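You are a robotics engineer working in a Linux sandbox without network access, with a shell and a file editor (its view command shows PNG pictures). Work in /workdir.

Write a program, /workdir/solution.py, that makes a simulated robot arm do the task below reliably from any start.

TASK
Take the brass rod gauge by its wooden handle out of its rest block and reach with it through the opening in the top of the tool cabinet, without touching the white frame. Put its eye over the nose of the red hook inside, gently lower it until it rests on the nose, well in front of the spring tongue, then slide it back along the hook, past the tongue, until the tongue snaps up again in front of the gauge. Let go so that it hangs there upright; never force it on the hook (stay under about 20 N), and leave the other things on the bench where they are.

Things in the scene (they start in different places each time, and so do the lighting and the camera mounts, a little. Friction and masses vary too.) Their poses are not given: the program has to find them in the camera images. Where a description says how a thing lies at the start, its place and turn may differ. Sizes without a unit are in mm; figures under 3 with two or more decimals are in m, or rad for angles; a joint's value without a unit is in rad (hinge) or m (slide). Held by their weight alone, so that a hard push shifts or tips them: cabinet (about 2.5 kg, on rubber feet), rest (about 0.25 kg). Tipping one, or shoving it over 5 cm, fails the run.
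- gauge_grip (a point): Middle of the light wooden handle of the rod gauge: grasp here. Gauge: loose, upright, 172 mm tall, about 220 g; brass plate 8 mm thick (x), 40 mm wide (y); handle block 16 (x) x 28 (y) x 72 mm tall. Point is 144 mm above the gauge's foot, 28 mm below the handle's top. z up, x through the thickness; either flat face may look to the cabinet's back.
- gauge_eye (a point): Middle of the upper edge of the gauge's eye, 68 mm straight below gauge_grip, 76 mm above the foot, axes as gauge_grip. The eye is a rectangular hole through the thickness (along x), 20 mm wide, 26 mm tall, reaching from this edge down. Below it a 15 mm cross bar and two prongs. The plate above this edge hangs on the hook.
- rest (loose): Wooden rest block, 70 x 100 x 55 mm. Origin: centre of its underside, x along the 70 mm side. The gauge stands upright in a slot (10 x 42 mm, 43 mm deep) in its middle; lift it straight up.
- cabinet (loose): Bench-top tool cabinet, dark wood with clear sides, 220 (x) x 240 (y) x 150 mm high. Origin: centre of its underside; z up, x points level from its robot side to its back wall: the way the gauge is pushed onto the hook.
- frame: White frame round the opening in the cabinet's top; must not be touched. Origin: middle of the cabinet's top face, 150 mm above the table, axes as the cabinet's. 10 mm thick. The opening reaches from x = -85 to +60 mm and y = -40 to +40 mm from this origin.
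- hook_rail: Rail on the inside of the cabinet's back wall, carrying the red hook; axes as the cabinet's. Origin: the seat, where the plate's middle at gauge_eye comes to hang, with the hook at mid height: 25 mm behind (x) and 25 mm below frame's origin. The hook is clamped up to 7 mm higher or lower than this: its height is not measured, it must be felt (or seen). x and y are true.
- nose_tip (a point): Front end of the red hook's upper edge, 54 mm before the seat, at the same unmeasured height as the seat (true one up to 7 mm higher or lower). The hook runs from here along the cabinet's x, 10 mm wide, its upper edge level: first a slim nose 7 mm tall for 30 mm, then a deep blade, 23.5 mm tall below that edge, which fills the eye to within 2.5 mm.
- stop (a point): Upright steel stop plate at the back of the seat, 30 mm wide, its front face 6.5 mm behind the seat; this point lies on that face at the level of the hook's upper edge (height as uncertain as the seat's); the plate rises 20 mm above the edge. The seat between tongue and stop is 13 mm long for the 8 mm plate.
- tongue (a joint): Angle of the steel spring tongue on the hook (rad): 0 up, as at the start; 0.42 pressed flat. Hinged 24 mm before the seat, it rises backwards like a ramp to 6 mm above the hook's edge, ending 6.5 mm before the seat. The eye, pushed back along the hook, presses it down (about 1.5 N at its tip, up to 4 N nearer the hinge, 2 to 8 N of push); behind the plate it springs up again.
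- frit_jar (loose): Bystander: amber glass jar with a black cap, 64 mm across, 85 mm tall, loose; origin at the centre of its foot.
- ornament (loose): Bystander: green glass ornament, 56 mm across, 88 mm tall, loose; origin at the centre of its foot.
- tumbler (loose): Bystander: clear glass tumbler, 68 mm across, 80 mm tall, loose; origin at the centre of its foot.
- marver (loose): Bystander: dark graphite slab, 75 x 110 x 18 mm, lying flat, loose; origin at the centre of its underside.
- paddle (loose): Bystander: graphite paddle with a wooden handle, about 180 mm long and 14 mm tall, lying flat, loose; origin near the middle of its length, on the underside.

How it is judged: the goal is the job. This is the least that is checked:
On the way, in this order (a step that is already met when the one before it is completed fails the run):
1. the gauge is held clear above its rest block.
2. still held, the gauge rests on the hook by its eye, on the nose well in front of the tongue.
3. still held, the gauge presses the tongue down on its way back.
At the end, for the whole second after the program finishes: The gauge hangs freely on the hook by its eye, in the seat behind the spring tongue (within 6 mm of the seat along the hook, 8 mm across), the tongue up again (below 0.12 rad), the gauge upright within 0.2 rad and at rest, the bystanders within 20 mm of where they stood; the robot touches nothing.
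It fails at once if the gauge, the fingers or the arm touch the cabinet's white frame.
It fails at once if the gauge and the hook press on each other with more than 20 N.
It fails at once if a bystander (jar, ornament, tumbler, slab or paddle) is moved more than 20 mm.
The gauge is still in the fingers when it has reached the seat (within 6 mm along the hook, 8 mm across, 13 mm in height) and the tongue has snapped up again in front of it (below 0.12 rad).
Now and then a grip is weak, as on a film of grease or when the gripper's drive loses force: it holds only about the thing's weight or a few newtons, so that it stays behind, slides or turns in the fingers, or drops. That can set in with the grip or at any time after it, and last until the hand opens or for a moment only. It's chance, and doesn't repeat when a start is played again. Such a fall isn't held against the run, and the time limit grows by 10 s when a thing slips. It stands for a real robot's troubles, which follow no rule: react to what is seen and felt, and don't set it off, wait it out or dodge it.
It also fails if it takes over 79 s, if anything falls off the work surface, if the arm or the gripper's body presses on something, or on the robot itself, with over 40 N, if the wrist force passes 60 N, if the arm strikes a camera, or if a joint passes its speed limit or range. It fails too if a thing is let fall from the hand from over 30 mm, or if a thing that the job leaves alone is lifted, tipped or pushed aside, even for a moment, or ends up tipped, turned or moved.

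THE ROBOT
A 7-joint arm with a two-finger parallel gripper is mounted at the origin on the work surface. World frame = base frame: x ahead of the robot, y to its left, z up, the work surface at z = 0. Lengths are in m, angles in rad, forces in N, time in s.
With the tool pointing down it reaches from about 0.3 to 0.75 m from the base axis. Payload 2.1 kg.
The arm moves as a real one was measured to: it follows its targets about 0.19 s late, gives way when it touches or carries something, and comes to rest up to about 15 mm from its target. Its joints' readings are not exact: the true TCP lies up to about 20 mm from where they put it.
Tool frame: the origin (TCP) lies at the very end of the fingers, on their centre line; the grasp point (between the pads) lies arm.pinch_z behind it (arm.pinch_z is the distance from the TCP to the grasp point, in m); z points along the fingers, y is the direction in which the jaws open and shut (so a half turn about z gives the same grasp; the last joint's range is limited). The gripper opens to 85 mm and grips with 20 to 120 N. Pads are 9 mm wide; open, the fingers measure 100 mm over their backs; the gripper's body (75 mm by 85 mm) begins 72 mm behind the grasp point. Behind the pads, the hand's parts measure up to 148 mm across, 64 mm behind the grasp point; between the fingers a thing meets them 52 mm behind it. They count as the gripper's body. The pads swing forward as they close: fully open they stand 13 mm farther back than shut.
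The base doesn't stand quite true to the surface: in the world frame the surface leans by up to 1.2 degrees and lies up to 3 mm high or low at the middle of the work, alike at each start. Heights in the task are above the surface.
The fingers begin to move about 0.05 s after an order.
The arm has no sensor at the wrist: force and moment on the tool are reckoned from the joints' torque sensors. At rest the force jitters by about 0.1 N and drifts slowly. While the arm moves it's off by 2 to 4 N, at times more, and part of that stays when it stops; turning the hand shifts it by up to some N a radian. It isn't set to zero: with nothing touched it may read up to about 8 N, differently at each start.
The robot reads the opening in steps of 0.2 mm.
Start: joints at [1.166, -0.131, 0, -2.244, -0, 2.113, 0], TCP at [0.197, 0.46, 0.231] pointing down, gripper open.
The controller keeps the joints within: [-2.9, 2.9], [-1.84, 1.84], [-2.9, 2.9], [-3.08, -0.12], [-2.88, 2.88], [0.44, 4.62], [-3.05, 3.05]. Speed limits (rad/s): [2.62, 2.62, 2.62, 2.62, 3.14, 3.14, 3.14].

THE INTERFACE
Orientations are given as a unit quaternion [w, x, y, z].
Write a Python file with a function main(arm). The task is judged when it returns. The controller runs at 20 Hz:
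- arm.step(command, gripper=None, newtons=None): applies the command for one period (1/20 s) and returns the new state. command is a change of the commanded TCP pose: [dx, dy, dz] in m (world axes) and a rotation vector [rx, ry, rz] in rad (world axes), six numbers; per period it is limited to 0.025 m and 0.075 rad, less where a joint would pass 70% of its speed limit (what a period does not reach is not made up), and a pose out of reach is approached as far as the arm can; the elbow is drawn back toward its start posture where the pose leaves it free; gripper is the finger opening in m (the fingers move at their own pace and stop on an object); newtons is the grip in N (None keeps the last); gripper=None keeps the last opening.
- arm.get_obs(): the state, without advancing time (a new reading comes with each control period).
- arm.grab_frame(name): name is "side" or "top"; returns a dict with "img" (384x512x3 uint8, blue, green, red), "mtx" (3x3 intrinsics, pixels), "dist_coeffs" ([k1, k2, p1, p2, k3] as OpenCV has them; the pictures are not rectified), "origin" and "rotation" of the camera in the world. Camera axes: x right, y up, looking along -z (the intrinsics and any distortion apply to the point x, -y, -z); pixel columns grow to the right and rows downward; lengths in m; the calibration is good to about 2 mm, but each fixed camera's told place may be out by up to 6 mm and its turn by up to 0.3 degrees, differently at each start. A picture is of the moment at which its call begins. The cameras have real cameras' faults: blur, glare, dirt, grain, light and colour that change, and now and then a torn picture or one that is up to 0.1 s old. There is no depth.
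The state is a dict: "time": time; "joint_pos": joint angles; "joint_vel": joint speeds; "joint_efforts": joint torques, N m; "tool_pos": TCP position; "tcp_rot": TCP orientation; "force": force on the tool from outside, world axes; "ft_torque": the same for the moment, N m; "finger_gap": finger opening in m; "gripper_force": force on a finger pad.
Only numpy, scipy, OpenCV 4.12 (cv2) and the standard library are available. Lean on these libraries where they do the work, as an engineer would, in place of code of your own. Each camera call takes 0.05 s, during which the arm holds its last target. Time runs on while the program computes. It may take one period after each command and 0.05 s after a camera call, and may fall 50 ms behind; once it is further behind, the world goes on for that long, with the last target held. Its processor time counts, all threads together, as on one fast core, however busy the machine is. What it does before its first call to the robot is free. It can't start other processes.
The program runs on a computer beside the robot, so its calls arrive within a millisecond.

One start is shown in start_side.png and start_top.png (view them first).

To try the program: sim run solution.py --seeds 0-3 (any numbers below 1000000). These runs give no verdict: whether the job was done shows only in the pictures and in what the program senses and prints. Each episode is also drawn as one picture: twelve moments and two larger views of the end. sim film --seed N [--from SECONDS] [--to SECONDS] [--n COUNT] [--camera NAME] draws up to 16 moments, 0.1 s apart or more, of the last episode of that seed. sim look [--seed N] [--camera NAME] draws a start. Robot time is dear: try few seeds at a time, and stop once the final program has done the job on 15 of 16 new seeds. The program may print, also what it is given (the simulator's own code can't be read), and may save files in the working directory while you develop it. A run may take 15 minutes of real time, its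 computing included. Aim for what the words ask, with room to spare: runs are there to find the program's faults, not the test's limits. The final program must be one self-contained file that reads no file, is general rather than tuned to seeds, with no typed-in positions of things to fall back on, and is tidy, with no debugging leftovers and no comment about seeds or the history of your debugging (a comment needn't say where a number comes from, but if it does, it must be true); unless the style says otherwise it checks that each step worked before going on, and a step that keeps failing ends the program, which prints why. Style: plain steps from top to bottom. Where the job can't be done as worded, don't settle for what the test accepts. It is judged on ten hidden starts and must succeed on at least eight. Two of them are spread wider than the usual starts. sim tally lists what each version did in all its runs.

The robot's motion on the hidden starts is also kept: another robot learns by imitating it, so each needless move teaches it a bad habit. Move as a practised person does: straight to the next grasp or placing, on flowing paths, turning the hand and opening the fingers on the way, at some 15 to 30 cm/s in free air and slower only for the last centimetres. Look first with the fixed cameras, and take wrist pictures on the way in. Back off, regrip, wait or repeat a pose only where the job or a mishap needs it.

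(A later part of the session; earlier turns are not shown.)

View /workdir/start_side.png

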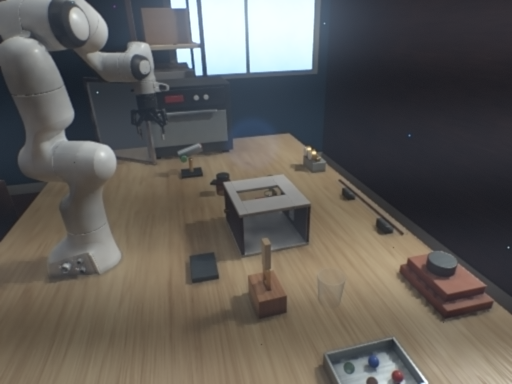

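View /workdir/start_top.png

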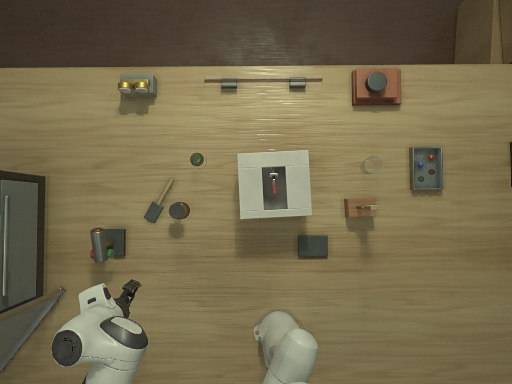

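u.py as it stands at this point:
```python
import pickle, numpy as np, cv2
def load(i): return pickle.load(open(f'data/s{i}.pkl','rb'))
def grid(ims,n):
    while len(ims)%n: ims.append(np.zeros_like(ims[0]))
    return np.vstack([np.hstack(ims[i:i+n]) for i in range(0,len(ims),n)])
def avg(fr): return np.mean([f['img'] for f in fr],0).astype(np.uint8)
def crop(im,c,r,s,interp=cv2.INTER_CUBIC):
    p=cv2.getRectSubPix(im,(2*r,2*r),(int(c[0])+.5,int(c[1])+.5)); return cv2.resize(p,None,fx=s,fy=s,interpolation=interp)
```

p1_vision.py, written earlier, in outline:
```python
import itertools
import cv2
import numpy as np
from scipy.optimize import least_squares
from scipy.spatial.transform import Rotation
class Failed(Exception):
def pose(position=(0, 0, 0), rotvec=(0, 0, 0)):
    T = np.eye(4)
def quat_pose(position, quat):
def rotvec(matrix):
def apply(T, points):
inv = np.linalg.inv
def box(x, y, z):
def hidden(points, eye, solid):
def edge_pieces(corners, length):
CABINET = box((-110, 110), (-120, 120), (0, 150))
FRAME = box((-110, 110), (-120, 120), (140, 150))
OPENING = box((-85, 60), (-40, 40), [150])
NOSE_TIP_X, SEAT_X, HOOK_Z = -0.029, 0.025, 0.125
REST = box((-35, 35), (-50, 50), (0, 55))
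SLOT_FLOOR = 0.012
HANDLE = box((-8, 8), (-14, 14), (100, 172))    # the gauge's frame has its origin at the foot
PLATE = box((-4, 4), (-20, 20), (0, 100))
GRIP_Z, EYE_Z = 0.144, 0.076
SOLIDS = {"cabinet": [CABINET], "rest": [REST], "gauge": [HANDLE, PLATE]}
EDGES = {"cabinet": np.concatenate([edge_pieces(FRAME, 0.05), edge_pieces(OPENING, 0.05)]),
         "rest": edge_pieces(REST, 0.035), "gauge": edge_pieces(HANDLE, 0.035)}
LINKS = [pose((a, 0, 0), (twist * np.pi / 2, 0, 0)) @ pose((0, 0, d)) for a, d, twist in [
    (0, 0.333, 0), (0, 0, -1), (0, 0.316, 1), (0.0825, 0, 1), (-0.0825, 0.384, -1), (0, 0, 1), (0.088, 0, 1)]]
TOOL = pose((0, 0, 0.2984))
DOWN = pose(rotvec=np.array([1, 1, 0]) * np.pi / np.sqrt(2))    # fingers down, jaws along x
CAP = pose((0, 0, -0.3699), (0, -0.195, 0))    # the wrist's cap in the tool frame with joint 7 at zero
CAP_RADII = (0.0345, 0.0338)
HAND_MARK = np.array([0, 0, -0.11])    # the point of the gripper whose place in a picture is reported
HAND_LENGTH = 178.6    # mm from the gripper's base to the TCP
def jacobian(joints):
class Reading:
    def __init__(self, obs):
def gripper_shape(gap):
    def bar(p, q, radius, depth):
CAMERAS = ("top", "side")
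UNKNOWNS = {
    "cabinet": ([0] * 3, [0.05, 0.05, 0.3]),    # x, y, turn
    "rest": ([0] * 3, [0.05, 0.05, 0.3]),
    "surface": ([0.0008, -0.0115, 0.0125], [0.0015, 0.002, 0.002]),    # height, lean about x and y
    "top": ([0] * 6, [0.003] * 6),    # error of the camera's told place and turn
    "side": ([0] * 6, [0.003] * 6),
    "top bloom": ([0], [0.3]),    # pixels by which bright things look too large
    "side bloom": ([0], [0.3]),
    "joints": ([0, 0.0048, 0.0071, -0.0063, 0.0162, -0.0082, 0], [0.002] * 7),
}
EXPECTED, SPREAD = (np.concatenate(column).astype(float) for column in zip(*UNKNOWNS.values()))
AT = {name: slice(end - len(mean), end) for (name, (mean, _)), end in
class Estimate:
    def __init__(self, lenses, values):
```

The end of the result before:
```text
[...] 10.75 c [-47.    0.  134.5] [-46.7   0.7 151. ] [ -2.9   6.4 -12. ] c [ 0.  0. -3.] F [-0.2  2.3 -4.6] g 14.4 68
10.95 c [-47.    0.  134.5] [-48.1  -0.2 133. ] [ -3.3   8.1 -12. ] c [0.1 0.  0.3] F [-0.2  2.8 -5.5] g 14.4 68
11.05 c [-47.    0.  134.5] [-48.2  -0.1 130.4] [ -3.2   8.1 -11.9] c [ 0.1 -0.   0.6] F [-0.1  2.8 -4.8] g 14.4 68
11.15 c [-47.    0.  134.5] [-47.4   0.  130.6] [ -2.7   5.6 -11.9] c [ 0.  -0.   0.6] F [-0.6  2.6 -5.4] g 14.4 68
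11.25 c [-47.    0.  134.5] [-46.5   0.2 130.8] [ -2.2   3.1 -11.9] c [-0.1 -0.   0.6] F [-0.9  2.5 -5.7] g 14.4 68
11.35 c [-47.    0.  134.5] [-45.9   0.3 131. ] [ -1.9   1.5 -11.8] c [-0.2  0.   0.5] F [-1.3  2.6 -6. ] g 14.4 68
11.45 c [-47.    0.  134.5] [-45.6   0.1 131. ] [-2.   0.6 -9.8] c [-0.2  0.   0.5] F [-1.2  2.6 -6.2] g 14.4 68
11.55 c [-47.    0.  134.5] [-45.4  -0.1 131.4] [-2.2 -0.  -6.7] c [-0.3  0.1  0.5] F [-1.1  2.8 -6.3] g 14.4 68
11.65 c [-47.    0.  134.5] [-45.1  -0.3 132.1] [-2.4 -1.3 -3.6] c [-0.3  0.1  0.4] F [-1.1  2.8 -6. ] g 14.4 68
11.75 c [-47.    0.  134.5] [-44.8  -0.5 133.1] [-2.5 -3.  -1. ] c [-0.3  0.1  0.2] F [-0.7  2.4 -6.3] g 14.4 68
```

```bash
cd /workdir; cat > t8.py <<'E'
from u import *
from p1_vision import *
import glob,sys
np.set_printoptions(precision=3,suppress=True,linewidth=200)
def frames(q):
    T, F = np.eye(4), []
    for link, angle in zip(LINKS, q):
        T = T @ link @ pose(rotvec=(0, 0, angle)); F.append(T)
    return np.array(F)
def diff(a,b): return np.r_[a[:3,3]-b[:3,3],rotvec(a[:3,:3]@b[:3,:3].T)]
runs=[]
for f in ['data/e1a.pkl','data/e1b.pkl',sorted(glob.glob('data/e2*'))[0]]:
    log=pickle.load(open(f,'rb'))[2]
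    runs.append([(pose(cp,Rotation.from_quat(cq).as_rotvec()),o) for cp,cq,o in log])
for f in sorted(glob.glob('data/r_*'))[:1]:
    log,shots=pickle.load(open(f,'rb')); T=Reading(shots[0][1]).pose;R=[]
    for c,g,o,*_ in log:
        p=T[:3,3]+c[:3];T=pose(rotvec=c[3:])@T;T[:3,3]=p
        if o['time']<6.7:R.append((T,o))
    runs.append(R)
D=[]
for R in runs:
    t=np.array([o['time'] for _,o in R]); Q=np.array([o['joint_pos'] for _,o in R]);V=np.array([o['joint_vel'] for _,o in R])
    A=np.gradient(V,t,axis=0); rd=[Reading(o) for _,o in R]
    J=np.array([r.jacobian for r in rd])
    idx=lambda tt:np.maximum(np.searchsorted(t,tt+1e-3)-1,0)
    E=np.array([[diff(R[j][0],r.pose) for j,r in zip(idx(t-k*.05),rd)] for k in range(3)])
    Fr=np.array([frames(q) for q in Q])
    Ms=[]
    for k,off in ((3,0),(6,0),(6,.17)):
        p=Fr[:,k,:3,3]+off*Fr[:,k,:3,2]
        Jp=np.cross(Fr[:,:,:3,2],p[:,None]-Fr[:,:,:3,3])*(np.arange(7)<=k)[None,:,None]
        Ms.append(Jp@Jp.transpose(0,2,1))
    D.append((Q,V,A,J,E,np.array(Ms)))
def model(p,d):
    Q,V,A,J,E,Ms=d
    s=np.zeros(7);S=[]
    for dq in np.diff(Q,axis=0,prepend=Q[:1]):
        s=s+(np.sign(dq)-s)*(1-np.exp(-abs(dq)/p['w'][0]));S.append(s)
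    Jt=J.transpose(0,2,1)
    Kp=Jt*np.repeat(p['kx'],3)@J+np.diag(p['kq']);Kd=Jt*np.repeat(p['dx'],3)@J+np.diag(p['dq'])
    M=np.tensordot(p['m'],Ms,1)+np.eye(7)*p['arm']
    tau=Kd@V[...,None]+M@A[...,None]+(np.array(S)*p['f'])[...,None]
    e=(J@np.linalg.solve(Kp,tau))[...,0]
    a=p['del'][0]
    r=(np.tensordot([(1-a)*(2-a)/2,a*(2-a),a*(a-1)/2],E,1)-e)
    return (r-r.mean(0))*[1,1,1,.3,.3,.3]*1000
P0=dict(kx=[400,15],kq=[40,30,50,25,35,25,10],dx=[37,2],dq=[4,6,5,5,3,2,1],m=[4,3,2],arm=[.1],f=[.5,.8,.5,.8,.4,.4,.3],w=[.002],**{'del':[.5]})
for keys in (['m','arm','f','w','del'],['m','arm','f','w','del','kx','dx'],list(P0)):
    def un(x):
        p={k:np.array(v,float) for k,v in P0.items()};i=0
        for k in keys: n=len(p[k]);p[k]=p[k]*np.exp(x[i:i+n]);i+=n
        return p
    n=sum(len(P0[k]) for k in keys)
    r=least_squares(lambda x:np.r_[np.concatenate([model(un(x),d).ravel() for d in D]),x*3],np.zeros(n),max_nfev=15)
    print(un(r.x));print(np.array([model(un(r.x),d).std(0) for d in D]))
E
OMP_NUM_THREADS=1 python3 t8.py
```

```text
{'kx': array([400.,  15.]), 'kq': array([40., 30., 50., 25., 35., 25., 10.]), 'dx': array([37.,  2.]), 'dq': array([4., 6., 5., 5., 3., 2., 1.]), 'm': array([5.787, 0.293, 4.206]), 'arm': array([0.048]), 'f': array([0.051, 0.51 , 0.445, 0.656, 0.814, 0.914, 0.295]), 'w': array([0.]), 'del': array([1.618])}
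[[2.226 2.115 1.062 1.872 1.428 1.044]
 [2.188 1.671 0.992 1.479 1.421 0.917]
 [2.183 1.922 1.891 2.013 1.83  0.979]
 [2.559 1.615 2.038 1.35  2.364 1.035]]
{'kx': array([229.078,  15.896]), 'kq': array([40., 30., 50., 25., 35., 25., 10.]), 'dx': array([11.628,  1.402]), 'dq': array([4., 6., 5., 5., 3., 2., 1.]), 'm': array([4.048, 0.474, 2.048]), 'arm': array([0.023]), 'f': array([0.042, 0.338, 0.474, 0.491, 0.8  , 0.839, 0.283]), 'w': array([0.]), 'del': array([2.015])}
[[1.941 2.013 1.247 1.681 1.455 1.038]
 [2.107 1.392 1.095 1.356 1.407 0.75 ]
 [1.6   1.881 2.151 1.688 1.611 0.938]
 [1.848 1.906 2.546 1.423 1.978 0.914]]
{'kx': array([320.402,   9.228]), 'kq': array([231.856,  52.113, 230.105,  20.791,  41.089,  56.597,   3.975]), 'dx': array([13.244,  0.688]), 'dq': array([15.924,  7.009, 18.425,  5.627,  1.254,  4.846,  0.386]), 'm': array([6.061, 0.811, 2.62 ]), 'arm': array([0.009]), 'f': array([0.152, 0.77 , 0.826, 0.424, 0.954, 1.502, 0.14 ]), 'w': array([0.]), 'del': array([2.229])}
[[1.779 1.476 1.162 1.667 1.548 0.906]
 [1.877 1.368 0.975 1.424 1.502 0.796]
 [1.372 1.628 1.536 1.833 1.262 0.857]
 [1.65  1.605 2.508 1.483 1.585 0.926]]
```

```bash
cd /workdir; cat > t9.py <<'E'
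exec(open('t8.py').read().split('D=[]')[0])
from scipy.signal import lfilter
N=16
X={k:[] for k in range(6)};Y={k:[] for k in range(6)}
for R in runs:
    t=np.array([o['time'] for _,o in R]); rd=[Reading(o) for _,o in R]
    idx=lambda tt:np.maximum(np.searchsorted(t,tt+1e-3)-1,0)
    E=np.array([[diff(R[j][0],r.pose) for j,r in zip(idx(t-k*.05),rd)] for k in range(N)])
    s=np.zeros(7);S=[]
    for dq,r in zip(np.diff([r.joints for r in rd],axis=0,prepend=[rd[0].joints]),rd):
        s=s+(np.sign(dq)-s)*(1-np.exp(-abs(dq)/.0005));S.append(r.jacobian*s)
    for i,r in enumerate(rd):
        Rz=pose(rotvec=(0,0,-np.arctan2(r.pose[1,3],r.pose[0,3])))[:3,:3]; B=np.kron(np.eye(2),Rz)
        e=E[:,i]@B.T; ss=B@S[i]
        for k in range(6): X[k].append(np.r_[e[:-1,k]-e[1:,k],ss[k],1]);Y[k].append(e[0,k])
for k in range(6):
    A=np.array(X[k]);b=np.array(Y[k]);n=A.shape[1]
    Rg=np.zeros((N-3+7,n));Rg[:N-3,:N-1]=np.diff(np.eye(N-1),2,axis=0)*.01;Rg[N-3:,N-1:N+6]=np.eye(7)*.3
    p=np.linalg.lstsq(np.vstack([A,Rg]),np.r_[b,np.zeros(len(Rg))],rcond=None)[0]
    print(k,'step',(1-p[:N-1]).round(2),'lag',p[:N-1].sum().round(2),'fr',(p[N-1:]*1000).round(1),'res',(A@p-b).std()*1000)
E
OMP_NUM_THREADS=1 python3 t9.py
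```

```text
0 step [-0.23  0.07  0.3   0.45  0.53  0.6   0.66  0.76  0.83  1.02  1.19  1.24  1.13  0.99  0.82] lag 4.64 fr [  0.  -20.6   7.1   3.7 -10.1   9.9  -0.    0.9] res 1.920978520006246
1 step [-0.13  0.04  0.22  0.4   0.53  0.77  0.99  1.14  1.2   1.24  1.26  1.21  1.07  0.87  0.65] lag 3.55 fr [ 0.2  7.7  1.  17.6 10.5 14.9 -0.  -1.1] res 1.2356078873338097
2 step [-0.11  0.03  0.19  0.39  0.58  0.77  0.96  1.09  1.1   1.06  1.03  1.06  1.05  1.08  1.13] lag 3.6 fr [  0.    3.1  -5.1   1.6  -1.6 -12.2   0.    2.8] res 1.2739547034083702
3 step [-0.93 -0.18  0.32  0.62  0.84  1.13  1.29  1.31  1.27  1.18  1.1   0.95  0.75  0.5   0.3 ] lag 4.53 fr [ -0.    5.5  -3.1 -72.6  13.1   4.4  71.   -0.4] res 5.4182057061201165
4 step [ 0.12 -0.   -0.    0.15  0.47  0.74  0.81  0.75  0.72  0.75  0.83  0.87  0.84  0.55 -0.01] lag 7.42 fr [  0.    2.9  -7.9  -4.7   1.6  12.1 -77.8  -6.3] res 5.1306483570276
5 step [-0.13  0.08  0.33  0.62  0.85  0.95  0.92  0.84  0.78  0.77  0.85  0.96  1.06  1.09  1.07] lag 3.97 fr [-3.1 -0.  -0.5  6.2  4.1 18.2  9.2  1.9] res 2.408817439181056
```

```bash
cd /workdir; cat > plant.py <<'E'
from p1_vision import *
Q0=np.array([1.166,-0.131,0,-2.244,0,2.113,0])
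def frames(q):
    T, F = np.eye(4), []
    for link, angle in zip(LINKS, q):
        T = T @ link @ pose(rotvec=(0, 0, angle)); F.append(T)
    return np.array(F)
def fk(q): return frames(q)[-1]@TOOL
def diff(a,b): return np.r_[a[:3,3]-b[:3,3],rotvec(a[:3,:3]@b[:3,:3].T)]
def ik(q,T,k):
    J=jacobian(q);P=np.linalg.pinv(J); q=q+(np.eye(7)-P@J)@(k*(Q0-q))
    for _ in range(2): q=q+np.linalg.pinv(jacobian(q))@diff(T,fk(q))
    return q
def masses(q):
    F=frames(q);Ms=[]
    for k,off in ((3,0),(6,0),(6,.17)):
        p=F[k,:3,3]+off*F[k,:3,2]
        Jp=np.cross(F[:,:3,2],p-F[:,:3,3])*(np.arange(7)<=k)[:,None];Ms.append(Jp@Jp.T)
    return np.array(Ms)
P0=dict(kx=[400,15],kq=[40,30,50,25,35,25,10],dx=[37,2],dq=[4,6,5,5,3,2,1],m=[5,3,1.5],arm=[.2,.07],f=[.5,.8,.5,.8,.4,.4,.3],v0=[.005],lp=[.03])
def period(p,q,v,u,qd,J,Ms,F=None,n=8):
    h=.05/n;I=np.eye(7)
    Kp=(J.T*np.repeat(p['kx'],3,-1)[:,None])@J+p['kq'][:,None]*I;Kd=(J.T*np.repeat(p['dx'],3,-1)[:,None])@J+p['dq'][:,None]*I
    M=np.tensordot(p['m'],Ms,1)+np.repeat(p['arm'],[4,3],-1)[:,None]*I
    for _ in range(n):
        u=u+(qd-u)*(1-np.exp(-h/p['lp']))
        rhs=M@v[...,None]+h*Kp@(u-q)[...,None]
        if F is not None: rhs=rhs+h*(J.T@F(q,v))[:,None]
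        for _ in range(3):
            c=p['f']/np.sqrt(v**2+p['v0']**2)
            v=np.linalg.solve(M+h*(Kd+c[:,None]*I),rhs)[...,0]
        q=q+h*v
    return q,v,u
E
cat > t10.py <<'E'
exec(open('t8.py').read().split('D=[]')[0])
from plant import *
from multiprocessing import Pool
for k in (0.01,.02,.05,.1):
    R=runs[2];q=Q0.copy();e=[]
    for T,o in R: q=ik(q,T,k);e.append(q[2]-o['joint_pos'][2])
    print(k,np.std(e),np.mean(e))
    if k==.01 or np.sqrt(np.mean(np.square(e)))<best: best=np.sqrt(np.mean(np.square(e)));K=k
D=[]
for R in runs:
    q=Q0.copy();d=[];t=R[0][1]['time']-.05; T0=fk(Q0); off=T0[:3,3]-R[0][1]['tool_pos']
    for T,o in R:
        J=jacobian(o['joint_pos']);Ms=masses(o['joint_pos'])
        for _ in range(min(10,round((o['time']-t)/.05)-1)): d.append((q,J,Ms,None))
        T=T.copy();T[:3,3]+=off;q=ik(q,T,K);t=o['time'];d.append((q,J,Ms,o['joint_pos']))
    D.append(d)
keys=list(P0);n=sum(len(v) for v in P0.values())
def un(X):
    p={};i=0
    for k in keys: m=len(P0[k]);p[k]=np.array(P0[k])*np.exp(X[:,i:i+m]);i+=m
    return p
def run(a):
    X,i,dl=a;p=un(X);q=np.tile(Q0,(len(X),1));v=q*0;u=q.copy();out=[];d=D[i]
    for j,(qd,J,Ms,qm) in enumerate(d):
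        q,v,u=period(p,q,v,u,d[max(j-dl,0)][0],J,Ms)
        if qm is not None: out.append((q-qm)@J.T*[1,1,1,.3,.3,.3]*1000)
    return np.stack(out,1)
with Pool(4) as pool:
  for dl in (0,1):
    x=np.zeros(n)
    for it in range(9):
        X=np.vstack([x,x+np.eye(n)*1e-3]);O=pool.map(run,[(X,i,dl) for i in range(len(D))])
        r=np.hstack([o.reshape(len(X),-1) for o in O]);Jm=((r[1:]-r[0])/1e-3).T
        x=x-np.linalg.solve(Jm.T@Jm+np.eye(n)*(10+300*.5**it),Jm.T@r[0]+10*x)
    print(dl,np.array([np.sqrt((o[0]**2).mean(0)) for o in O]),{k:v[0].round(3).tolist() for k,v in un(x[None]).items()})
    pickle.dump((un(x[None]),K,dl),open(f'data/plant{dl}.pk','wb'))
E
time OMP_NUM_THREADS=1 python3 t10.py
```

```text
0.01 0.15978788987277867 -0.2726021237620448
0.02 0.15691158178121004 -0.2524523800455679
0.05 0.17911862499607503 -0.24045913327990168
0.1 0.21011563909319927 -0.2433885726105384
0 [[nan nan nan nan nan nan]
 [nan nan nan nan nan nan]
 [nan nan nan nan nan nan]
 [nan nan nan nan nan nan]] {'kx': [nan, nan], 'kq': [nan, nan, nan, nan, nan, nan, nan], 'dx': [nan, nan], 'dq': [nan, nan, nan, nan, nan, nan, nan], 'm': [nan, nan, nan], 'arm': [nan, nan], 'f': [nan, nan, nan, nan, nan, nan, nan], 'v0': [nan], 'lp': [nan]}
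1 [[nan nan nan nan nan nan]
 [nan nan nan nan nan nan]
 [nan nan nan nan nan nan]
 [nan nan nan nan nan nan]] {'kx': [nan, nan], 'kq': [nan, nan, nan, nan, nan, nan, nan], 'dx': [nan, nan], 'dq': [nan, nan, nan, nan, nan, nan, nan], 'm': [nan, nan, nan], 'arm': [nan, nan], 'f': [nan, nan, nan, nan, nan, nan, nan], 'v0': [nan], 'lp': [nan]}
/workdir/plant.py:30: RuntimeWarning: overflow encountered in square
  c=p['f']/np.sqrt(v**2+p['v0']**2)
/workdir/plant.py:30: RuntimeWarning: overflow encountered in square
  c=p['f']/np.sqrt(v**2+p['v0']**2)
/workdir/plant.py:30: RuntimeWarning: overflow encountered in square
  c=p['f']/np.sqrt(v**2+p['v0']**2)
/workdir/plant.py:30: RuntimeWarning: overflow encountered in square
  c=p['f']/np.sqrt(v**2+p['v0']**2)
/workdir/plant.py:27: RuntimeWarning: overflow encountered in matmul
  rhs=M@v[...,None]+h*Kp@(u-q)[...,None]
/workdir/plant.py:27: RuntimeWarning: overflow encountered in matmul
  rhs=M@v[...,None]+h*Kp@(u-q)[...,None]
/workdir/plant.py:27: RuntimeWarning: overflow encountered in matmul
  rhs=M@v[...,None]+h*Kp@(u-q)[...,None]
/workdir/plant.py:27: RuntimeWarning: overflow encountered in matmul
  rhs=M@v[...,None]+h*Kp@(u-q)[...,None]
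/workdir/t10.py:34: RuntimeWarning: overflow encountered in matmul
  x=x-np.linalg.solve(Jm.T@Jm+np.eye(n)*(10+300*.5**it),Jm.T@r[0]+10*x)

real	0m8.662s
user	0m19.717s
sys	0m0.287s
```

```bash
cd /workdir; python3 - <<'E'
s=open('t10.py').read()
a=s.index('for k in (0.01');b=s.index('D=[]\nfor R')
s=s[:a]+'K=0.05\n'+s[b:]
s=s.replace("q=ik(q,T,K)","q=ik(np.array(o['joint_pos'])+.19*np.array(o['joint_vel']),T,0)")
open('t10.py','w').write(s)
E
time OMP_NUM_THREADS=1 python3 t10.py
```

```text
0 [[1.619 1.258 3.205 0.981 1.521 0.532]
 [1.588 0.958 3.387 0.856 1.62  0.429]
 [1.502 1.32  3.867 1.517 1.752 0.612]
 [2.793 1.733 5.069 1.581 2.461 0.736]] {'kx': [177.706, 2.978], 'kq': [133.369, 42.409, 99.831, 1.32, 104.821, 49.8, 9.144], 'dx': [15.057, 0.353], 'dq': [21.408, 8.656, 15.944, 1.657, 14.854, 7.328, 1.325], 'm': [7.58, 1.358, 2.602], 'arm': [0.034, 0.058], 'f': [0.581, 0.366, 0.4, 0.403, 1.716, 1.41, 0.203], 'v0': [0.0], 'lp': [0.079]}
1 [[1.539 1.123 3.204 0.905 1.506 0.533]
 [1.511 0.817 3.352 0.849 1.617 0.373]
 [1.357 1.255 3.785 1.515 1.714 0.588]
 [2.71  1.602 5.023 1.518 2.526 0.739]] {'kx': [231.062, 3.083], 'kq': [211.389, 57.319, 163.877, 0.885, 115.132, 64.597, 7.022], 'dx': [13.684, 0.292], 'dq': [25.984, 10.216, 19.538, 1.842, 12.32, 7.117, 0.818], 'm': [7.35, 2.052, 1.899], 'arm': [0.012, 0.017], 'f': [0.82, 0.497, 0.628, 0.506, 1.981, 1.862, 0.164], 'v0': [0.0], 'lp': [0.055]}

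real	0m8.224s
user	0m19.993s
sys	0m0.223s
```

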